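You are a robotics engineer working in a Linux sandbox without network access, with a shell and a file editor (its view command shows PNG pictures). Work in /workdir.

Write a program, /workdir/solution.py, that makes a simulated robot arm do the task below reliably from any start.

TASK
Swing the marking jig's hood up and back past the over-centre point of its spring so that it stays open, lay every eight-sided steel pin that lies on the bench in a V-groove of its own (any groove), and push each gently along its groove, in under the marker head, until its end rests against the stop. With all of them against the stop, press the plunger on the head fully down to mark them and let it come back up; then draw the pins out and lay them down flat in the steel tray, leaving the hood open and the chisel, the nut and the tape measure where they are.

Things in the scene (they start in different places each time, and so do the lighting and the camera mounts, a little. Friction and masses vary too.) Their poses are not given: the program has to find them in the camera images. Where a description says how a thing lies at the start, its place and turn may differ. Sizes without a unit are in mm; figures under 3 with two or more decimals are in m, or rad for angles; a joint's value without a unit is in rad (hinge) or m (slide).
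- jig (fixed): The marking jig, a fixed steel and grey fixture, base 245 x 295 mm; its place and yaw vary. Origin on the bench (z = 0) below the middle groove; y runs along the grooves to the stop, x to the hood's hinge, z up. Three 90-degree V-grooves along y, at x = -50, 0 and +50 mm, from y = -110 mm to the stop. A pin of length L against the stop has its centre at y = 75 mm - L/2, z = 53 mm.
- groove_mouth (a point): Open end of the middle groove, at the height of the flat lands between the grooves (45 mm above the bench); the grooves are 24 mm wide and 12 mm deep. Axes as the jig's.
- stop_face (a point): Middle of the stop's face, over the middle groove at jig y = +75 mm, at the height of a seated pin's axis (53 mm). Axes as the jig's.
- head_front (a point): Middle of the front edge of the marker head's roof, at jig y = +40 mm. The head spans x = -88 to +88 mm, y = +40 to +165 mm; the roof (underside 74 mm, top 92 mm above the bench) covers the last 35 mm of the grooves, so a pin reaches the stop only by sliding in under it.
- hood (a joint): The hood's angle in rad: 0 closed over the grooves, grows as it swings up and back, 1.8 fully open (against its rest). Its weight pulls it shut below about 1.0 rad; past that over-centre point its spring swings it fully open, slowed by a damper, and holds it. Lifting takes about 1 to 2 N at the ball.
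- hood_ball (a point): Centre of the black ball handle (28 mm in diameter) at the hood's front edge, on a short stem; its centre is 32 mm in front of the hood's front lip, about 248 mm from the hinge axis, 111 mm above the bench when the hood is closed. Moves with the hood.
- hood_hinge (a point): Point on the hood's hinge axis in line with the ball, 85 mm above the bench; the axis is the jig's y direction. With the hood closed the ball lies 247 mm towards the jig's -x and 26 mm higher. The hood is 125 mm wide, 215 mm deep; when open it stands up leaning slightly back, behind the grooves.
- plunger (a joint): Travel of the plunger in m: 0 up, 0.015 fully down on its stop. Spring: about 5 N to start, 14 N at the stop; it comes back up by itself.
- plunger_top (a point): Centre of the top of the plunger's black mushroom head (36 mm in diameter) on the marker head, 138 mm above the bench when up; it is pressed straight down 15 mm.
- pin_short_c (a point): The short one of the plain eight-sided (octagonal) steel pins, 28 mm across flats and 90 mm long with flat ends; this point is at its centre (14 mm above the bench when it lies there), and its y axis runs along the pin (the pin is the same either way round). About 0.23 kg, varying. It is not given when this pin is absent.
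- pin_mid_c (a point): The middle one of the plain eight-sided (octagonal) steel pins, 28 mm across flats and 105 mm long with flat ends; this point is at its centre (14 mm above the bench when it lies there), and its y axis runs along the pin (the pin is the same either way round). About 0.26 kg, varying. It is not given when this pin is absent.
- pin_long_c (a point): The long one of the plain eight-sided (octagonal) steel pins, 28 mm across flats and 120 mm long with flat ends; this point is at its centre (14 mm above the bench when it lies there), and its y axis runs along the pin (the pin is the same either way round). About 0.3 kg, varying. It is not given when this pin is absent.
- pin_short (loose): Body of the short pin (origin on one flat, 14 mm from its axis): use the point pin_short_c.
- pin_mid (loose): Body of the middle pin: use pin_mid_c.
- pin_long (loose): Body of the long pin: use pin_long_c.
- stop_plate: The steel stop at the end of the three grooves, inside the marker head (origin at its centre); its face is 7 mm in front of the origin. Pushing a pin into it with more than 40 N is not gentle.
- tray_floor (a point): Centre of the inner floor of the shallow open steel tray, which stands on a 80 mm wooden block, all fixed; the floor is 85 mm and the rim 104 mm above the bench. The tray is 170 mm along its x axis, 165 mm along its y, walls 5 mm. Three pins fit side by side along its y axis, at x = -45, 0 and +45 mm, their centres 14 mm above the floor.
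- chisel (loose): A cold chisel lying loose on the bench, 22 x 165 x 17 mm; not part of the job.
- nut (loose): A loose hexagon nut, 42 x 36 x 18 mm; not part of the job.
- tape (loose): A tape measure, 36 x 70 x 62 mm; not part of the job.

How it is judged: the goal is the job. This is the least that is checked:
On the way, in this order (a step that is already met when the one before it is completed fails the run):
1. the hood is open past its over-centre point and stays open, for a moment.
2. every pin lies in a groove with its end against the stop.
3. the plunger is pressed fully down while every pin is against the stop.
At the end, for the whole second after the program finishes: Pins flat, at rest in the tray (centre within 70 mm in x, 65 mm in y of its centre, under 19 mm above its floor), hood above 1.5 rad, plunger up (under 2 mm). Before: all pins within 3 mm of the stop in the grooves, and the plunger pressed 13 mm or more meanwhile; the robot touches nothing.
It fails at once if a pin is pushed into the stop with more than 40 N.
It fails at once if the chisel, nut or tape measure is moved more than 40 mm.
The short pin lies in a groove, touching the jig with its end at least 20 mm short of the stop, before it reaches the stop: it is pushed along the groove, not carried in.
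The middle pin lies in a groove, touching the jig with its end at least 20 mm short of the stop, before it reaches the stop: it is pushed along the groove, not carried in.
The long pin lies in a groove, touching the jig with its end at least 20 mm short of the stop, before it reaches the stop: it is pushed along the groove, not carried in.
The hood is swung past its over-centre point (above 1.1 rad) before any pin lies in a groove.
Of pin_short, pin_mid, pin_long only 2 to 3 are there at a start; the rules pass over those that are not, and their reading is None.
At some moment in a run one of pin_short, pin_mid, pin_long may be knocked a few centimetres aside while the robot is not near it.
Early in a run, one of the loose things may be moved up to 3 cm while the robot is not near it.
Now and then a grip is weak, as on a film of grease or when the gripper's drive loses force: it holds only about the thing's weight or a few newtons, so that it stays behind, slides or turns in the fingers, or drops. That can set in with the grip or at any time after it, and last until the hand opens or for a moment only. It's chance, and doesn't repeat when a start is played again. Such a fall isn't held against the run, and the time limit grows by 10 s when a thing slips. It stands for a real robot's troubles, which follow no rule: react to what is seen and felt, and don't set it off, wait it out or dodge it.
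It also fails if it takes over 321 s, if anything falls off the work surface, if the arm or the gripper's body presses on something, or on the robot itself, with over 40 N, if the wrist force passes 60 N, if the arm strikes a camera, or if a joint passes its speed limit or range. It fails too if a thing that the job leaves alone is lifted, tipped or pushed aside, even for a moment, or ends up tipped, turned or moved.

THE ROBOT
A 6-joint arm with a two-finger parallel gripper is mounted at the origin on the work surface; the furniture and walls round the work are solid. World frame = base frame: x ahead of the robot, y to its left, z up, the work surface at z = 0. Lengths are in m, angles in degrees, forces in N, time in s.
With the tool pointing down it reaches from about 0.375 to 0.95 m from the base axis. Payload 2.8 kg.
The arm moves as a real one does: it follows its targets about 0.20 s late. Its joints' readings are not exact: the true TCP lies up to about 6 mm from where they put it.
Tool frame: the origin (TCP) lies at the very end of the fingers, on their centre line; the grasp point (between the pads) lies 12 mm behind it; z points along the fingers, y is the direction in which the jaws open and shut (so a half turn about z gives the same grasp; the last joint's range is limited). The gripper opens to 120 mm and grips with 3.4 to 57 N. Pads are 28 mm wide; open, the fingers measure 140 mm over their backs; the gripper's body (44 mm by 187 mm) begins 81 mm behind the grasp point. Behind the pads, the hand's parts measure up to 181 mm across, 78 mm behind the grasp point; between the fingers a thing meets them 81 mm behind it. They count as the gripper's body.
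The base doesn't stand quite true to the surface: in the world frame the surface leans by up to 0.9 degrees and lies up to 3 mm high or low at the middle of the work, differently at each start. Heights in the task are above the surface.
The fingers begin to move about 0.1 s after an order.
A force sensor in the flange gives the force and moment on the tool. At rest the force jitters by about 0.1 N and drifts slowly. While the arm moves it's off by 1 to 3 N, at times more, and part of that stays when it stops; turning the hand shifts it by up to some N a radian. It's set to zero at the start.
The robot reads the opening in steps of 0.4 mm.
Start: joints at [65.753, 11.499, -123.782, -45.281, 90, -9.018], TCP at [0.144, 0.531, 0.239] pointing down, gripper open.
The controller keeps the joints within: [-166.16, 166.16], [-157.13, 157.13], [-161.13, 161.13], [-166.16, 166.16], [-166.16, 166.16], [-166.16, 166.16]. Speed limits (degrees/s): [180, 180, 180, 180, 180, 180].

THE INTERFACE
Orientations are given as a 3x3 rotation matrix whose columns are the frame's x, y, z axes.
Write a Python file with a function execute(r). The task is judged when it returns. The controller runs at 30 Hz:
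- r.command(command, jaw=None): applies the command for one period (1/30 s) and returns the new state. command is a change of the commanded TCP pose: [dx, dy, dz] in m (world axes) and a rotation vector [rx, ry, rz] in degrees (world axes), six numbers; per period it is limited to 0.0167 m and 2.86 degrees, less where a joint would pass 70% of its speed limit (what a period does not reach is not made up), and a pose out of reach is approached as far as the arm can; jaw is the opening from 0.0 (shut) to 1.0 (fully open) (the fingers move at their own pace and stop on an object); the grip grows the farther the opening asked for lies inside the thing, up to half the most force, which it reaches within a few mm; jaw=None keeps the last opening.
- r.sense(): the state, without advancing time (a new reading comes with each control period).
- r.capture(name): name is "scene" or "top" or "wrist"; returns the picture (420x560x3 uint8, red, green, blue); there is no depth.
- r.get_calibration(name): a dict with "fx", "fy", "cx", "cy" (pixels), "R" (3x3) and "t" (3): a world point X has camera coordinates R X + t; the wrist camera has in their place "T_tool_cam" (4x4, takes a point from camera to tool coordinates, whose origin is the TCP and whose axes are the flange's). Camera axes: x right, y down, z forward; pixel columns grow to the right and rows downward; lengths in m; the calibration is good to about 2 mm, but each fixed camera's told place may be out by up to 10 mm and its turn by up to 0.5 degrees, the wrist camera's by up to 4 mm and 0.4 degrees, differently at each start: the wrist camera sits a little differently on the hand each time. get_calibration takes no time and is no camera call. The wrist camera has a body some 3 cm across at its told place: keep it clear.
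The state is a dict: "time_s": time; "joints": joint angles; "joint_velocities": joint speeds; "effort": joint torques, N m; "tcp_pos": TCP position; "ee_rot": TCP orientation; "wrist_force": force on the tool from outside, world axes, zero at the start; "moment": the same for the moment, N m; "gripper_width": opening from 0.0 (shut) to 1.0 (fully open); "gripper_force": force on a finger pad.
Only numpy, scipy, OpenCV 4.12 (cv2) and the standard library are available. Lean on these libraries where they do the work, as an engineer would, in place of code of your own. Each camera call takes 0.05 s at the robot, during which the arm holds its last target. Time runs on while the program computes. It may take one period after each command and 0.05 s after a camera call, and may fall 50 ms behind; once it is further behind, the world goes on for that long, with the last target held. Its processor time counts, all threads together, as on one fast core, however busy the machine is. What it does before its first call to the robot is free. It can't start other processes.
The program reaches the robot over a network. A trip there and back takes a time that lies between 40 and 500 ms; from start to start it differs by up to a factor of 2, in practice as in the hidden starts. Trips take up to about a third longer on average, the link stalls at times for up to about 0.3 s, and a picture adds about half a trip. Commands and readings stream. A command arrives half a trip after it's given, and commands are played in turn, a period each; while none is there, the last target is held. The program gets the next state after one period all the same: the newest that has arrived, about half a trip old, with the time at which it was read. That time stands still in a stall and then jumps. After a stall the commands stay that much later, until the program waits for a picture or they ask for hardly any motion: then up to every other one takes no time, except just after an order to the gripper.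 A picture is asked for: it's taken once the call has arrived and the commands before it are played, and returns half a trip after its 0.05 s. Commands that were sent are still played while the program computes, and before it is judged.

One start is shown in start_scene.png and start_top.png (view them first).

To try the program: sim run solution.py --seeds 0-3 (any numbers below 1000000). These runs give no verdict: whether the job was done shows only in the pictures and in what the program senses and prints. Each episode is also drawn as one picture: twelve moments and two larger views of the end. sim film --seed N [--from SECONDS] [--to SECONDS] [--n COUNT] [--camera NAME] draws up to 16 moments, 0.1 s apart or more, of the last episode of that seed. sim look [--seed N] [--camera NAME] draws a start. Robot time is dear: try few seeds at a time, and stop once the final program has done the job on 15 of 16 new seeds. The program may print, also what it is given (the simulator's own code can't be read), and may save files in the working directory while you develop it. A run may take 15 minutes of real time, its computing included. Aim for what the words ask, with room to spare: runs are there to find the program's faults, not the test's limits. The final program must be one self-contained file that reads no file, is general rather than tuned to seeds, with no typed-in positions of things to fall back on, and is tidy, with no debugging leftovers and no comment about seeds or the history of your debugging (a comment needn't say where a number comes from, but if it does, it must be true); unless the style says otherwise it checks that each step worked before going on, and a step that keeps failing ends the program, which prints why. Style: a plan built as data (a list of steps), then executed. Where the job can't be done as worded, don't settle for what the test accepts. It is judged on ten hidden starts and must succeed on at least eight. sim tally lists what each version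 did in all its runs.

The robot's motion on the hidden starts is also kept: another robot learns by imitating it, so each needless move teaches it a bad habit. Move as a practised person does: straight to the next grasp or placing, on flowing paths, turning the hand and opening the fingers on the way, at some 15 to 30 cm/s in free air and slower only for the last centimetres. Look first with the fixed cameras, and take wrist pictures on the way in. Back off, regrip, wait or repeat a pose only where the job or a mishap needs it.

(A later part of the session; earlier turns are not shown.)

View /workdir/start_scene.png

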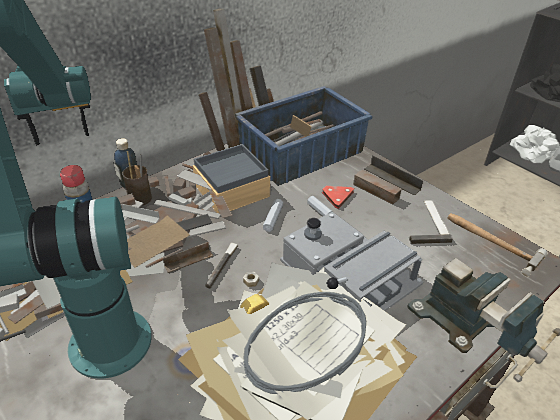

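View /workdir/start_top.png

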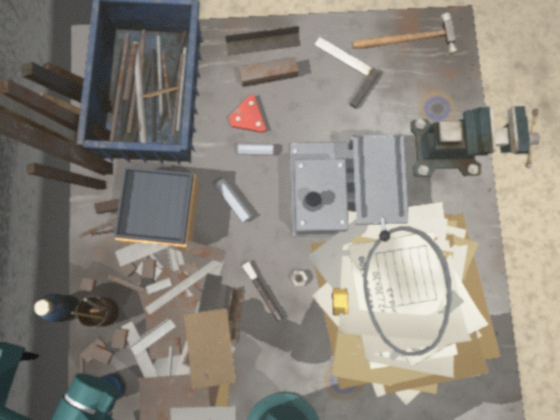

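```bash
cd /workdir/dev; cat > p1_vision.py <<'E'
"""Mark the steel pins in the marking jig and lay them in the tray.

The top camera finds the jig, the tray and the pins that lie in plain sight. The wrist camera,
calibrated on the hand's own outline, refines each pose on the way in by fitting the thing's edges.
Every hard contact (groove, stop, plunger, tray) is made by feel. The job is a list of steps; each
step checks its own result, and is tried again after a mishap.

Lengths are in m unless multiplied by MM; poses are 4x4 matrices in the robot's base frame.
"""
from collections import deque, namedtuple
from dataclasses import dataclass, field
from functools import cached_property
from itertools import product

import cv2
import numpy as np
from scipy import ndimage
from scipy.optimize import least_squares
from scipy.spatial.transform import Rotation, Slerp

MM = 1e-3
UP = np.array([0.0, 0.0, 1.0])


class Mishap(Exception):
    """A step did not have its effect; it may be tried again."""


# ---------------------------------------------------------------- geometry

def mm(*values):
    return np.array(values, float) * MM


def pose(position=(0, 0, 0), rotation=np.eye(3)):
    T = np.eye(4)
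    T[:3, :3], T[:3, 3] = rotation, position
    return T


def turn(axes, degrees):
    return Rotation.from_euler(axes, degrees, degrees=True).as_matrix()


def apply(T, points):
    return np.asarray(points) @ T[:3, :3].T + T[:3, 3]


def local(T, points):
    return (np.asarray(points) - T[:3, 3]) @ T[:3, :3]


def heading(T):
    return np.degrees(np.arctan2(T[1, 0], T[0, 0]))


def nudges(x=(0,), y=(0,), z=(0,), pitch=(0,), yaw=(0,)):
    """Every combination of the given shifts (mm) and turns (degrees), as a stack of poses."""
    grid = np.array(list(product(x, y, z, pitch, yaw)), float)
    T = np.tile(np.eye(4), (len(grid), 1, 1))
    T[:, :3, 3], T[:, :3, :3] = grid[:, :3] * MM, turn("yz", grid[:, 3:])
    return T


def span(limit, step):
    return np.arange(-limit, limit + step / 2, step)


def line(*corners):
    """Segments joining corners given in mm."""
    corners = mm(*corners)
    return np.stack([corners[:-1], corners[1:]], 1)


def rectangle(x0, x1, y0, y1, z):
    return line((x0, y0, z), (x1, y0, z), (x1, y1, z), (x0, y1, z), (x0, y0, z))


def circle(x, y, z, radius):
    return line(*[(x + radius * np.cos(a), y + radius * np.sin(a), z) for a in np.linspace(0, 2 * np.pi, 11)])


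def box_corners(box):
    return np.array(list(product(*np.transpose(box))))


def box_distance(box, points):
    """Distance of points from a box (low corner, high corner), negative inside it."""
    beyond = np.maximum(box[0] - points, points - box[1])
    return np.linalg.norm(np.maximum(beyond, 0), axis=-1) + np.minimum(beyond.max(-1), 0)


class Edges:
    """Points spread along a thing's edges, in its own frame, and the solid boxes that can hide them."""

    def __init__(self, segments, spacing, solids=()):
        points, directions = [], []
        for a, b in np.concatenate(segments):
            length = np.linalg.norm(b - a)
            n = max(1, round(length / spacing))
            points.append(a + np.outer((np.arange(n) + 0.5) / n, b - a))
            directions.append(np.tile((b - a) / length, (n, 1)))
        self.points, self.directions, self.solids = np.vstack(points), np.vstack(directions), solids

    def visible(self, eyes):
        """Which points are seen from each eye; the eyes lie close together."""
        seen = np.ones(len(self.points), bool)
        ray = eyes.mean(0) - self.points + 1e-9
        for low, high in self.solids:
            a, b = (low + 2 * MM - self.points) / ray, (high - 2 * MM - self.points) / ray
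            enter, leave = np.minimum(a, b).max(1), np.maximum(a, b).min(1)
            seen &= (leave < enter) | (leave < 0)
        return np.tile(seen, (len(eyes), 1))


# ---------------------------------------------------------------- the things

PIN_LENGTHS = tuple(mm(90, 105, 120))
PIN_RADIUS = 14 * MM
FLAT_NORMALS = np.array([(0, np.cos(a), np.sin(a)) for a in np.radians(np.arange(0, 360, 45))])
PIN_CORNERS = (FLAT_NORMALS + np.roll(FLAT_NORMALS, -1, 0)) * PIN_RADIUS / (1 + np.sqrt(0.5))


class PinEdges(Edges):
    """The edges of a pin whose axis is x and which rests on a flat."""

    def __init__(self, length):
        self.length = length
        end = np.array([length / 2, 0, 0])
        sides = np.stack([PIN_CORNERS - end, PIN_CORNERS + end], 1)
        rim = np.stack([np.roll(PIN_CORNERS, 1, 0), PIN_CORNERS], 1)
        parts = Edges([sides], length / 11), Edges([rim - end, rim + end], 5 * MM)
        self.points = np.vstack([part.points for part in parts])
        self.directions = np.vstack([part.directions for part in parts])
        self.normals = np.vstack([FLAT_NORMALS, (1, 0, 0), (-1, 0, 0)])
        self.offsets = np.r_[np.full(8, PIN_RADIUS), length / 2, length / 2]
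        self.touches = (abs(self.points @ self.normals.T - self.offsets) < 1e-6).astype(np.float32)

    def visible(self, eyes):
        return (eyes @ self.normals.T > self.offsets).astype(np.float32) @ self.touches.T > 0


PIN_EDGES = {length: PinEdges(length) for length in PIN_LENGTHS}

GROOVES = mm(0, -50, 50)
LAND_Z, SEATED_Z, ROOF_Y, STOP_Y = mm(45, 53, 40, 75)
HINGE, BALL, PLUNGER = mm(139, -40, 85), mm(-108, -40, 111), mm(-20, 125, 138)
PLUNGER_TRAVEL = 15 * MM
HOOD_OPEN = 1.8
BASE_BOX = mm((-95, -122, 0), (150, 173, 12))
BLOCK_BOX = mm((-74, -110, 0), (74, 75, 45))
HEAD_BOX = mm((-88, 40, 0), (88, 165, 92))
PLUNGER_BOX = mm((-38, 107, 92), (-2, 143, 138))
SHUT_HOOD_BOX = mm((-76, -102.5, 78), (139, 22.5, 94))
OPEN_HOOD_BOX = mm((131, -106, 0), (200, 26, 300))
RIBS = (-90, -82), (2, 10)

HEAD_LINES = [rectangle(-87.5, 87.5, 40.5, 164.5, 91.5), rectangle(-95, 150, -121.5, 172.5, 11),
              circle(-20, 125, 135, 18), *(circle(x, y, 95, 5.5) for x, y in product((-70, 70), (55, 150)))]
HOOD_LINES = [line((139, -102.5, 93), (-76, -102.5, 93), (-76, 22.5, 93), (139, 22.5, 93))]
RIB_LINES = [rectangle(-61, 139, *rib, 98) for rib in RIBS]
GROOVE_LINES = [line((x, -110, 45), (x, 40, 45)) for x in (-74, -62, -38, -12, 12, 38, 62, 74)]
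MOUTH_LINES = [line((a, -110, 45), (b, -110, 45)) for a, b in ((-74, -62), (-38, -12), (12, 38), (62, 74))]
SHUT_JIG = Edges(HEAD_LINES + HOOD_LINES + RIB_LINES + [circle(-108, -40, 111, 14)], 8 * MM,
                 (HEAD_BOX, BLOCK_BOX, SHUT_HOOD_BOX))
OPEN_JIG = Edges(HEAD_LINES + GROOVE_LINES + MOUTH_LINES, 6 * MM, (HEAD_BOX, BLOCK_BOX, OPEN_HOOD_BOX))
HOOD = Edges(HOOD_LINES + [line((-76, -102.5, 77), (-76, 22.5, 77))], 6 * MM)

TRAY_FLOOR_Z, TRAY_RIM_Z = mm(85, 104)
TRAY_BOX = mm((-93, -91, 0), (93, 91, 104))
TRAY = Edges([rectangle(-90, 90, -87.5, 87.5, 104), rectangle(-85, 85, -82.5, 82.5, 104),
              rectangle(-85, 85, -82.5, 82.5, 85)], 8 * MM,
             [mm(low, high) for low, high in (((-92, -90, 0), (-83, 90, 106)), ((83, -90, 0), (92, 90, 106)))][:0])


def hood_pose(jig, angle):
    """Carries points of the shut hood (jig frame) to their place when it is swung up by angle (rad)."""
    return jig @ pose(HINGE, turn("y", np.degrees(angle))) @ pose(-HINGE)


def hand_edges(opening):
    """The hand's outline as the wrist camera sees it, in the tool frame."""
    half, lines = opening / MM / 2, [line((18.6, -50, -97.5), (18.6, 10, -97.5))]
    for side in (-1, 1):
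        lines += [line((14, side * (half + 3), -0.7), (14, side * (half + 8.3), -0.7)),
                  line((14, side * (half + 9.3), -0.7), (14.2, side * (half + 11.6), -80.8)),
                  line((14.2, side * (half + 14), -80.8), (14.2, side * (half + 28), -80.8)),
                  line((-12.8, side * (half + 0.6), -3), (-12.8, side * (half + 0.6), -40))]
    return Edges(lines, 2.5 * MM)


def hand_boxes(opening):
    """The fingers, their carriers and the gripper's body, in the tool frame."""
    half = opening / MM / 2
    return [mm((-14, half, -81), (14, half + 11, 0)), mm((-14, -half - 11, -81), (14, -half, 0)),
            mm((-14, half, -95), (14, half + 31, -81)), mm((-14, -half - 31, -95), (14, -half, -81)),
            mm((-22, -93.5, -130), (18.6, 93.5, -97))]


# ---------------------------------------------------------------- pictures

class View:
    """A picture and the pose of the camera that took it."""

    BINS = 12

    def __init__(self, image, lens, camera):
        self.image = image.astype(np.float32)
        self.K = np.array([[lens["fx"], 0, lens["cx"]], [0, lens["fy"], lens["cy"]], [0, 0, 1]])
        self.camera = camera
        self.clear = np.zeros(image.shape[:2], np.uint8)
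        self.clear[3:-3, 3:-3] = 1

    @property
    def eye(self):
        return self.camera[:3, 3]

    def homogeneous(self, vectors):
        return vectors @ (self.camera[:3, :3] @ self.K.T)

    def project(self, points):
        h = self.homogeneous(points - self.eye)
        return h[..., :2] / np.maximum(h[..., 2:], 1e-3)

    def pixel(self, uv):
        """Flat index of the nearest pixel."""
        rows, cols = self.clear.shape
        return (np.clip(uv[..., 1] + 0.5, 0, rows - 1).astype(np.int32) * cols
                + np.clip(uv[..., 0] + 0.5, 0, cols - 1).astype(np.int32))

    def cover(self, points):
        """Ignores from now on the part of the picture that a convex body with these corners covers."""
        hull = cv2.convexHull(np.clip(self.project(points), -4000, 4000).round().astype(np.int32))
        cv2.fillConvexPoly(self.clear, hull, 0)
        cv2.polylines(self.clear, [hull], True, 0, 5)

    @cached_property
    def logs(self):
        """Logarithms of the colours, with the highlights that the camera compresses spread out again."""
        knee = np.clip((self.image - 205) / 50, 0, 0.96)
        return np.log(cv2.GaussianBlur(self.image + 50 * (np.arctanh(knee) - knee), (0, 0), 0.7) + 12)

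    @cached_property
    def brightness(self):
        return cv2.transform(self.logs, np.full((1, 3), 1 / 3))

    @cached_property
    def blueness(self):
        """Blue against red, zero for the bench. Steel is bluer than the bench, in light and in shadow."""
        ratio = cv2.GaussianBlur(self.logs[..., 2] - self.logs[..., 0], (0, 0), 1.0)
        counts, bins = np.histogram(ratio[::3, ::3][self.image[::3, ::3, 1] > 70], 60, (-0.2, 0.1))
        return ratio - np.float32(bins[ndimage.gaussian_filter1d(counts, 2).argmax()])

    @cached_property
    def steel(self):
        """From -1 (warmer than the bench) to 1 (the colour of steel)."""
        return np.clip(cv2.GaussianBlur(self.blueness, (0, 0), 2) / 0.025 - 1, -1, 1)

    @cached_property
    def edge_distance(self):
        """For each edge direction, every pixel's distance from the nearest edge that runs that way."""
        slopes = [[cv2.Sobel(c, cv2.CV_32F, dx, 1 - dx, scale=gain / 8) for dx in (1, 0)]
                  for c, gain in ((self.brightness, 1), (self.blueness, 1.5))]
        first = cv2.magnitude(*slopes[0]) > cv2.magnitude(*slopes[1])
        gx, gy = (np.where(first, a, b) for a, b in zip(*slopes))
        edge = cv2.Canny(*((g * 1e4).astype(np.int16) for g in (gx, gy)), 70, 130, L2gradient=True) > 0
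        cos2, sin2 = (cv2.GaussianBlur(m, (0, 0), 1)[edge] for m in (gy * gy - gx * gx, -2 * gx * gy))
        direction = np.arctan2(sin2, cos2) / (2 * np.pi) * self.BINS
        maps = []
        for k in range(self.BINS):
            gaps = np.ones(edge.shape, np.uint8)
            gaps[edge] = abs((direction - k + self.BINS / 2) % self.BINS - self.BINS / 2) > 1
            maps.append(cv2.distanceTransform(gaps, cv2.DIST_L2, 3))
        return np.stack(maps)

    def closeness(self, h, along, tolerance):
        """For homogeneous points and edge directions: 1 on such an edge, falling to 0; and the pixels."""
        uv = h[..., :2] / np.maximum(h[..., 2:], 1e-3)
        tangent = along[..., :2] - uv * along[..., 2:]
        k = np.rint(np.arctan2(tangent[..., 1], tangent[..., 0]) * (self.BINS / np.pi)).astype(np.int32)
        pixel = self.pixel(uv)
        distance = self.edge_distance.take(k % self.BINS * self.clear.size + pixel)
        return np.maximum(1 - (distance / tolerance) ** 2, 0), pixel

    def match(self, edges, poses, tolerance):
        """For each pose, the share of the thing's visible edges that the picture shows."""
        R, t = poses[:, :3, :3], poses[:, :3, 3]
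        to_image = self.homogeneous(R.transpose(0, 2, 1)).astype(np.float32)
        h = edges.points.astype(np.float32) @ to_image + self.homogeneous(t - self.eye).astype(np.float32)[:, None]
        near, pixel = self.closeness(h, edges.directions.astype(np.float32) @ to_image, tolerance)
        facing = edges.visible(np.einsum("nij,ni->nj", R, self.eye - t))
        seen = facing & (self.clear.take(pixel) > 0)
        return (near * seen).sum(1) / (0.8 * seen.sum(1) + 0.2 * facing.sum(1))

    @cached_property
    def channels(self):
        r, g, b = cv2.split(self.image)
        return cv2.merge([(r + g + b) / 3, cv2.GaussianBlur(2 * (b - r), (0, 0), 0.7)])

    def measure(self, edges, T, reach):
        """Looks across each visible edge for its image: the points, their pixels and the normals there."""
        uv = self.project(apply(T, edges.points))
        tangent = self.project(apply(T, edges.points + edges.directions * MM)) - uv
        tangent /= np.linalg.norm(tangent, axis=1, keepdims=True) + 1e-9
        normal = tangent[:, ::-1] * (1, -1)
        steps = span(reach + 1, 0.5)
        profile = np.mean([cv2.remap(self.channels, np.float32((uv + side * tangent)[:, None] + steps[:, None] * normal[:, None]),
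                                     None, cv2.INTER_LINEAR) for side in (-1.5, 0, 1.5)], 0)
        slope = np.linalg.norm(profile[:, 2:] - profile[:, :-2], axis=2)
        contrast = (slope / (profile[:, 1:-1, 0] + 10))[:, 1:-1]
        left, mid, right, steps = slope[:, :-2], slope[:, 1:-1], slope[:, 2:], steps[2:-2]
        peak = (mid >= left) & (mid > right) & (contrast > 0.012)
        merit = peak * np.sqrt(np.minimum(contrast, 0.1)) * np.exp(-(steps / reach) ** 2)
        at = np.arange(len(uv)), merit.argmax(1)
        shift = 0.25 * (left[at] - right[at]) / np.minimum(left[at] - 2 * mid[at] + right[at], -1e-6)
        found = uv + (steps[at[1]] + np.clip(shift, -0.25, 0.25))[:, None] * normal
        keep = (merit[at] > 0) & edges.visible(local(T, self.eye)[None])[0] & (self.clear.take(self.pixel(uv)) > 0)
        return edges.points[keep], found[keep], normal[keep]


def fit(views, edges, start, spread, reaches=(4, 2.5, 1.5)):
    """Refines a pose on the edges in the pictures; spread is how far it may be out (3 mm, 3 degrees)."""
    def moved(x):
        x = x * spread
        return start @ pose(x[:3] * MM, cv2.Rodrigues(np.radians(x[3:]))[0])

    def residuals(x, measured, scale):
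        T = moved(x)
        error = np.concatenate([((view.project(apply(T, points)) - found) * normal).sum(1)
                                for view, (points, found, normal) in zip(views, measured)])
        return np.r_[error / np.hypot(1, error / scale), x]

    x = np.zeros(6)
    for reach in reaches:
        measured = [view.measure(edges, moved(x), reach) for view in views]
        x = least_squares(residuals, x, args=(measured, reach / 2), max_nfev=5).x
    return moved(x)


def align(view, edges, guesses, spread):
    """The best of the guessed poses, refined, and how well it matches."""
    T = fit([view], edges, guesses[view.match(edges, guesses, 5).argmax()], spread)
    return T, view.match(edges, T[None], 2.5)[0]


def calibrate_wrist(image, lens, opening):
    """The wrist camera's pose in the tool frame, corrected so that the hand appears where it is."""
    told = np.array(lens["T_tool_cam"])
    view = View(image, lens, np.eye(4))
    edges = hand_edges(opening)
    edges.points, edges.directions = local(told, edges.points), edges.directions @ told[:3, :3]
    error, _ = align(view, edges, nudges(span(5, 1), span(5, 1), span(4, 2)), (2, 2, 2, 0.2, 0.2, 0.2))
    return told @ np.linalg.inv(error)


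# ---------------------------------------------------------------- finding things from above

class Plan:
    """The area in front of the robot as a level map, onto which the top picture is laid out."""

    CORNER, SIZE = np.array([0.2, -0.5]), np.array([0.75, 1.05])

    def __init__(self, view, height, cell):
        self.cell = cell
        x, y = np.meshgrid(*(np.arange(0, size, cell) for size in self.SIZE))
        self.points = np.dstack([x + self.CORNER[0], y + self.CORNER[1], np.full_like(x, height)])
        self.pixels = view.project(self.points).astype(np.float32)

    def of(self, channel):
        return cv2.remap(channel, self.pixels, None, cv2.INTER_LINEAR, borderMode=cv2.BORDER_REPLICATE)

    def locate(self, feature, patches, yaws):
        """The pose at which a pattern of (outline, value) patches is most like the feature map."""
        half = int(max(np.linalg.norm(o[..., :2], axis=-1).max() for o, _ in patches) / self.cell) + 3
        feature = cv2.copyMakeBorder(self.of(feature), *[half] * 4, cv2.BORDER_CONSTANT)
        best = -np.inf, None
        for yaw in yaws:
            pattern = np.zeros((2 * half + 1,) * 2, np.float32)
            for outline, value in patches:
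                corners = (outline[:, 0] @ turn("z", yaw).T)[:, :2] / self.cell + half
                cv2.fillPoly(pattern, [np.int32(corners * 16)], value, shift=4)
            _, score, _, (col, row) = cv2.minMaxLoc(cv2.matchTemplate(feature, pattern, cv2.TM_CCORR))
            if score > best[0]:
                best = score, pose(self.points[row, col] * (1, 1, 0), turn("z", yaw))
        return best[1]


def find_jig(top):
    """The jig: light, bluish plates with a dark plunger and a dark ball."""
    light = np.clip((top.brightness - np.median(top.brightness)) / 0.25 + 1, -1, 1)
    feature = np.where(light < -0.9, -1, np.clip(top.blueness / 0.04 - 1, 0, 1) * np.maximum(light, 0))
    patches = [(rectangle(-110, 165, -125, 190, 0), -0.7), (rectangle(-88, 142, -103, 168, 0), 1),
               (rectangle(-88, 142, 22, 40, 0), 0), (circle(-20, 125, 0, 22), -3), (circle(-108, -40, 0, 15), -3)]
    rough = Plan(top, 0.092, 6 * MM).locate(np.float32(feature), patches, range(0, 360, 6))
    guesses = rough @ nudges(span(12, 3), span(12, 3), yaw=span(6, 1.5))
    return align(top, SHUT_JIG, guesses, (5, 5, 0.1, 0.01, 0.01, 2))


def find_tray(top):
    """The tray: a dull square of steel on a block of wood."""
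    feature = np.clip(top.blueness / 0.05, -1, 1) * (top.brightness < np.median(top.brightness) + 0.2)
    patches = [(rectangle(-106, 106, -104, 104, 0), -2.5), (rectangle(-90, 90, -88, 88, 0), 1)]
    rough = Plan(top, 0.095, 4 * MM).locate(np.float32(feature), patches, range(-45, 45, 5))
    guesses = rough @ nudges(span(8, 2), span(8, 2), yaw=span(4, 1))
    return align(top, TRAY, guesses, (5, 5, 0.1, 0.01, 0.01, 2))


def find_plain_pins(top, on_free_bench):
    """Poses of the pins that lie in plain sight: light, bluish bars of the right size."""
    plan = Plan(top, PIN_RADIUS + 5 * MM, 1.5 * MM)
    blueness, brightness = plan.of(top.blueness), plan.of(top.brightness)
    lift = [c - cv2.blur(cv2.morphologyEx(c, cv2.MORPH_OPEN, np.ones((29, 29))), (9, 9)) for c in (blueness, brightness)]
    pins = []
    for level in (0.03, 0.04, 0.052, 0.066, 0.082):
        mask = np.uint8((lift[0] + 0.03 * np.minimum(lift[1], 0.4) > level) & (blueness > 0))
        contours, _ = cv2.findContours(cv2.morphologyEx(mask, cv2.MORPH_OPEN, np.ones((5, 5))),
                                       cv2.RETR_EXTERNAL, cv2.CHAIN_APPROX_SIMPLE)
        for contour in contours:
            middle, (a, b), angle = cv2.minAreaRect(contour)
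            length, width = max(a, b) * plan.cell, min(a, b) * plan.cell
            centre = np.r_[plan.CORNER + np.array(middle) * plan.cell, PIN_RADIUS]
            if (0.08 < length < 0.13 and 0.022 < width < 0.037 and cv2.contourArea(contour) > 0.83 * a * b
                    and on_free_bench(centre) and all(np.linalg.norm(centre - T[:3, 3]) > 0.02 for T in pins)):
                pins.append(pose(centre, turn("z", angle if a > b else angle + 90)))
    return pins


# ---------------------------------------------------------------- finding pins with the wrist camera

Sighting = namedtuple("Sighting", "score pose length")


def pin_score(views, length, poses, tolerance):
    """How much like a pin each pose looks: mostly its edges, and a little the colour along it."""
    axis = poses[:, None, :3, 3] + np.linspace(-0.4, 0.4, 7)[:, None] * length * poses[:, None, :3, 0]
    total = 0
    for view in views:
        pixel = view.pixel(view.project(axis))
        colour = (view.steel.take(pixel) * view.clear.take(pixel)).mean(1)
        total = total + view.match(PIN_EDGES[length], poses, tolerance) + 0.15 * (colour - 1)
    return total / len(views)


def sweep(view, centre, radius, count):
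    """Level poses round centre whose long edges match best; the place along the axis is rough."""
    yaws, across, along = np.arange(0, 180, 3), span(radius, 2 * MM), span(radius + 0.042, 6 * MM)
    R = turn("z", yaws)
    lines = centre + across[:, None] * R[:, None, :, 1]
    eyes = (view.eye - lines) @ R
    facing = eyes @ FLAT_NORMALS.T > PIN_RADIUS
    direction = np.broadcast_to(view.homogeneous(R[:, None, :, 0]), lines.shape).astype(np.float32)
    steps = np.float32(along)[:, None]
    total = np.zeros((*lines.shape[:2], len(along)), np.float32)
    edges_seen = facing | np.roll(facing, -1, 2)
    for corner, seen in zip(PIN_CORNERS, edges_seen.transpose(2, 0, 1)):
        start = np.float32(view.homogeneous(lines + (R @ corner)[:, None] - view.eye)[seen])
        way = direction[seen][:, None]
        near, pixel = view.closeness(start[:, None] + steps * way, way, 3.0)
        total[seen] += np.where(view.clear.take(pixel), near, 0.2)
    h = np.float32(view.homogeneous(lines - view.eye))[:, :, None] + steps * direction[:, :, None]
    pixel = view.pixel(h[..., :2] / np.maximum(h[..., 2:], 1e-3))
    total = total / edges_seen.sum(2)[..., None] + 0.15 * view.steel.take(pixel) * view.clear.take(pixel)
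    total = ndimage.uniform_filter1d(total, 15, axis=2, mode="constant")
    total[:, np.hypot(across[:, None], along) > radius] = -1
    peaks = np.argwhere((total == ndimage.maximum_filter(total, (5, 5, 13))) & (total > 0.15))
    peaks = peaks[np.argsort(-total[tuple(peaks.T)])[:count]]
    return [pose(lines[i, j] + along[k] * R[i, :, 0], R[i]) for i, j, k in peaks]


def find_pins(views, centre, radius, lengths, possible, count=6):
    """Sightings of pins lying about level near centre, best first; possible(pose) rules places out."""
    rough = []
    for view in views:
        for T in filter(possible, sweep(view, centre, radius, count)):
            ray = local(T, view.eye)
            shifts = nudges(span(27, 3))
            guesses = np.concatenate([T @ pose(ray / ray[2] * dz) @ shifts for dz in mm(-6, -3, 0, 3, 6)])
            for length in lengths:
                scores = pin_score(views, length, guesses, 3.0)
                rough.append(Sighting(scores.max(), guesses[scores.argmax()], length))
    rough.sort(key=lambda sighting: -sighting.score)
    fine = []
    for _, T, length in rough[:count]:
        T = fit(views, PIN_EDGES[length], T, (4, 4, 2, 0.3, 0.5, 3), (3, 1.5))
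        fine.append(Sighting(pin_score(views, length, T[None], 2.0)[0], T, length))
    return sorted((s for s in fine if possible(s.pose)), key=lambda sighting: -sighting.score)
E
cat > t_top.py <<'E'
from p1_vision import *
from util import load,save,grid
import time
def fixed(im,c): return View(im,c,np.linalg.inv(pose(c['t'],c['R'])))
def draw(im,v,edges,T,col,k=2):
    P=edges.points[edges.visible(local(T,v.eye)[None])[0]]
    for u in v.project(apply(T,P)): cv2.circle(im,tuple(np.clip((u+.5)*k,-99,9999).astype(int).tolist()),1,col,-1)
if __name__=='__main__':
  ims=[]
  for i in range(56):
    d=load(i); t0=time.process_time(); v=fixed(d['top'],d['ctop'])
    J,s=find_jig(v); t1=time.process_time(); Tr,s2=find_tray(v); t2=time.process_time()
    free=lambda c: box_distance(BASE_BOX,local(J,c*(1,1,0)))>.01 and box_distance(TRAY_BOX,local(Tr,c))>.01
    P=find_plain_pins(v,free)
    print(i,J[:2,3].round(3),round(heading(J),1),round(s,2),Tr[:2,3].round(3),round(heading(Tr),1),round(s2,2),len(P),[p[:2,3].round(2).tolist() for p in P],'%.2f %.2f %.2f'%(t1-t0,t2-t1,time.process_time()-t2))
    im=cv2.resize(d['top'],None,fx=2,fy=2); draw(im,v,SHUT_JIG,J,(255,0,0)); draw(im,v,TRAY,Tr,(0,255,0))
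    for p in P: draw(im,v,PIN_EDGES[PIN_LENGTHS[1]],p,(0,0,255))
    ims.append(im[200:600,200:860])
  save('z',grid(ims[:12],3))
E
OMP_NUM_THREADS=1 OPENBLAS_NUM_THREADS=1 python3 t_top.py
```

View /workdir/pics/z.png

```text
0 [ 0.588 -0.199] -8.6 0.76 [0.54  0.327] 3.5 0.7 2 [[0.68, 0.06], [0.25, 0.3]] 0.55 0.10 0.27
1 [ 0.57 -0.15] 7.7 0.81 [0.511 0.339] 1.4 0.68 1 [[0.66, 0.11]] 0.25 0.11 0.08
2 [ 0.572 -0.195] -7.4 0.75 [0.531 0.323] -7.9 0.67 3 [[0.66, 0.12], [0.59, 0.06], [0.24, 0.32]] 0.27 0.10 0.08
3 [ 0.555 -0.208] 1.4 0.78 [0.406 0.197] -6.0 0.76 4 [[0.68, 0.16], [0.66, 0.09], [0.59, 0.03], [0.24, 0.29]] 0.24 0.10 0.07
4 [ 0.588 -0.182] -7.4 0.79 [0.519 0.304] -6.2 0.64 2 [[0.66, 0.11], [0.57, 0.07]] 0.26 0.10 0.08
5 [ 0.588 -0.171] -3.9 0.71 [0.438 0.317] -8.2 0.78 2 [[0.66, 0.1], [0.52, 0.09]] 0.25 0.10 0.08
6 [ 0.581 -0.198] -1.8 0.81 [0.536 0.313] -2.6 0.7 2 [[0.54, 0.07], [0.64, 0.02]] 0.25 0.10 0.07
7 [ 0.586 -0.166] -4.4 0.79 [0.48 0.34] 6.2 0.76 3 [[0.63, 0.14], [0.46, 0.1], [0.24, 0.3]] 0.25 0.09 0.08
8 [ 0.568 -0.167] 4.9 0.76 [0.534 0.295] -1.2 0.77 3 [[0.43, 0.08], [0.69, 0.13], [0.55, 0.09]] 0.32 0.16 0.10
9 [ 0.58  -0.193] 4.6 0.8 [0.539 0.33 ] 6.7 0.68 3 [[0.49, 0.13], [0.61, 0.1], [0.55, 0.04]] 0.41 0.17 0.11
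10 [ 0.571 -0.188] 5.7 0.76 [0.53  0.311] 1.2 0.76 3 [[0.58, 0.13], [0.68, 0.12], [0.24, 0.3]] 0.40 0.17 0.10
11 [ 0.545 -0.186] -8.0 0.72 [0.447 0.324] -5.6 0.64 3 [[0.56, 0.19], [0.66, 0.08], [0.45, 0.08]] 0.41 0.17 0.10
12 [ 0.562 -0.157] -5.9 0.76 [0.513 0.298] -6.9 0.73 2 [[0.57, 0.12], [0.45, 0.07]] 0.29 0.09 0.07
13 [ 0.604 -0.154] -4.3 0.79 [0.455 0.326] -8.9 0.8 3 [[0.62, 0.22], [0.6, 0.12], [0.25, 0.31]] 0.25 0.09 0.07
14 [ 0.591 -0.182] 6.3 0.72 [0.518 0.322] 4.1 0.71 2 [[0.61, 0.18], [0.64, 0.07]] 0.25 0.10 0.07
15 [ 0.585 -0.166] -7.7 0.77 [0.522 0.298] -1.9 0.66 2 [[0.68, 0.16], [0.44, 0.05]] 0.25 0.10 0.08
16 [ 0.576 -0.198] -2.7 0.79 [0.52  0.279] 6.0 0.67 4 [[0.6, 0.1], [0.5, 0.07], [0.67, 0.06], [0.23, 0.29]] 0.26 0.10 0.08
17 [ 0.583 -0.197] -2.5 0.81 [0.496 0.308] 1.6 0.66 3 [[0.51, 0.13], [0.58, 0.06], [0.67, 0.13]] 0.27 0.10 0.08
18 [ 0.571 -0.167] -7.5 0.74 [0.54  0.313] 1.2 0.73 3 [[0.67, 0.17], [0.52, 0.07], [0.23, 0.32]] 0.27 0.10 0.07
19 [ 0.577 -0.153] -7.6 0.73 [0.44  0.318] 4.1 0.71 3 [[0.66, 0.12], [0.45, 0.08], [0.25, 0.31]] 0.27 0.11 0.08
20 [ 0.562 -0.198] 0.5 0.73 [0.512 0.281] 8.6 0.69 3 [[0.62, 0.07], [0.53, 0.07], [0.7, 0.09]] 0.26 0.11 0.07
21 [ 0.604 -0.141] -7.3 0.74 [0.537 0.343] -6.8 0.68 3 [[0.49, 0.11], [0.63, 0.11], [0.24, 0.33]] 0.29 0.10 0.13
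22 [ 0.567 -0.204] 2.3 0.81 [0.479 0.324] 5.5 0.69 2 [[0.64, 0.12], [0.49, 0.05]] 0.28 0.10 0.07
23 [ 0.598 -0.132] -6.8 0.69 [0.528 0.316] -7.3 0.67 3 [[0.49, 0.14], [0.45, 0.02], [0.24, 0.3]] 0.27 0.10 0.10
24 [ 0.559 -0.177] 0.2 0.79 [0.512 0.318] -7.0 0.71 2 [[0.55, 0.09], [0.65, 0.05]] 0.30 0.10 0.08
25 [ 0.553 -0.212] -1.7 0.77 [0.485 0.29 ] 5.0 0.63 3 [[0.55, 0.14], [0.66, 0.06], [0.55, 0.02]] 0.27 0.10 0.09
26 [ 0.562 -0.193] 3.3 0.78 [0.519 0.309] -6.2 0.77 2 [[0.68, 0.12], [0.55, 0.07]] 0.30 0.10 0.07
27 [ 0.593 -0.181] -3.0 0.78 [0.538 0.313] -4.8 0.77 4 [[0.52, 0.11], [0.65, 0.13], [0.44, 0.04], [0.24, 0.29]] 0.30 0.14 0.14
28 [ 0.594 -0.155] -7.7 0.77 [0.486 0.311] 9.0 0.71 2 [[0.64, 0.14], [0.54, 0.1]] 0.42 0.17 0.10
29 [ 0.551 -0.182] -3.4 0.77 [0.495 0.285] -1.1 0.64 2 [[0.41, 0.1], [0.68, 0.1]] 0.48 0.17 0.11
30 [ 0.552 -0.193] 1.6 0.79 [0.521 0.319] -6.0 0.66 3 [[0.61, 0.15], [0.49, 0.14], [0.57, 0.05]] 0.42 0.17 0.11
31 [ 0.606 -0.206] -0.8 0.78 [0.539 0.286] -5.5 0.74 3 [[0.61, 0.09], [0.47, 0.04], [0.71, 0.16]] 0.41 0.17 0.14
32 [ 0.563 -0.149] -3.1 0.79 [0.527 0.348] 4.5 0.7 2 [[0.71, 0.15], [0.65, 0.08]] 0.48 0.17 0.10
33 [ 0.574 -0.182] -4.3 0.77 [0.519 0.303] 0.3 0.79 2 [[0.67, 0.14], [0.57, 0.08]] 0.45 0.19 0.13
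34 [ 0.547 -0.176] 2.7 0.81 [0.456 0.347] 7.0 0.7 2 [[0.5, 0.15], [0.7, 0.1]] 0.43 0.17 0.10
35 [ 0.567 -0.189] 7.7 0.78 [0.495 0.286] 7.4 0.71 3 [[0.67, 0.11], [0.43, 0.07], [0.24, 0.3]] 0.48 0.14 0.15
36 [ 0.556 -0.195] -1.4 0.83 [0.523 0.306] 6.4 0.67 3 [[0.63, 0.16], [0.49, 0.12], [0.63, 0.06]] 0.39 0.11 0.08
37 [ 0.595 -0.174] 3.6 0.76 [0.445 0.327] -6.4 0.7 3 [[0.69, 0.13], [0.55, 0.09], [0.25, 0.3]] 0.25 0.10 0.09
38 [ 0.589 -0.167] 2.2 0.77 [0.542 0.295] 0.6 0.74 3 [[0.7, 0.12], [0.54, 0.1], [0.47, 0.11]] 0.29 0.09 0.08
39 [ 0.579 -0.188] -3.2 0.76 [0.526 0.319] -4.4 0.7 2 [[0.58, 0.07], [0.44, 0.04]] 0.24 0.10 0.09
40 [ 0.574 -0.185] -7.6 0.75 [0.514 0.312] -0.0 0.67 2 [[0.53, 0.12], [0.44, 0.01]] 0.25 0.09 0.07
41 [ 0.571 -0.182] 5.6 0.81 [0.523 0.301] 1.3 0.8 3 [[0.49, 0.17], [0.51, 0.09], [0.68, 0.09]] 0.27 0.10 0.08
42 [ 0.579 -0.194] 3.0 0.82 [0.501 0.32 ] 4.6 0.71 3 [[0.64, 0.18], [0.49, 0.1], [0.67, 0.07]] 0.26 0.10 0.07
43 [ 0.572 -0.171] 5.9 0.76 [0.521 0.298] -4.3 0.7 3 [[0.66, 0.13], [0.55, 0.1], [0.44, 0.08]] 0.24 0.09 0.10
44 [ 0.579 -0.191] -2.0 0.77 [0.535 0.326] -4.9 0.62 1 [[0.55, 0.09]] 0.25 0.09 0.06
45 [ 0.591 -0.193] 5.0 0.73 [0.485 0.322] 1.7 0.62 2 [[0.61, 0.1], [0.44, 0.05]] 0.26 0.10 0.09
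46 [ 0.599 -0.211] 2.2 0.71 [0.541 0.281] 4.9 0.66 3 [[0.53, 0.12], [0.67, 0.09], [0.63, 0.03]] 0.30 0.10 0.08
47 [ 0.598 -0.165] -6.7 0.76 [0.547 0.31 ] 6.2 0.7 2 [[0.47, 0.12], [0.63, 0.11]] 0.48 0.20 0.16
48 [ 0.575 -0.187] 2.9 0.79 [0.532 0.315] 0.6 0.66 2 [[0.67, 0.14], [0.57, 0.11]] 0.48 0.10 0.09
49 [ 0.569 -0.182] 1.8 0.8 [0.527 0.285] 7.7 0.71 1 [[0.53, 0.1]] 0.49 0.20 0.13
50 [ 0.574 -0.165] 8.2 0.76 [0.454 0.326] 3.8 0.65 3 [[0.67, 0.13], [0.57, 0.11], [0.46, 0.08]] 0.36 0.19 0.11
51 [ 0.561 -0.202] -7.6 0.76 [0.518 0.33 ] -3.1 0.75 3 [[0.56, 0.13], [0.69, 0.1], [0.46, 0.1]] 0.40 0.09 0.11
52 [ 0.589 -0.138] -8.7 0.73 [0.524 0.316] -5.7 0.68 3 [[0.46, 0.13], [0.56, 0.11], [0.24, 0.29]] 0.48 0.10 0.07
53 [ 0.585 -0.185] 0.4 0.81 [0.529 0.324] -1.2 0.66 2 [[0.61, 0.14], [0.54, 0.07]] 0.29 0.09 0.10
54 [ 0.572 -0.192] 1.5 0.82 [0.48 0.33] -6.2 0.69 1 [[0.59, 0.13]] 0.27 0.10 0.07
55 [ 0.571 -0.176] -5.0 0.79 [0.49  0.319] 7.2 0.66 2 [[0.67, 0.13], [0.45, 0.1]] 0.25 0.09 0.09
```

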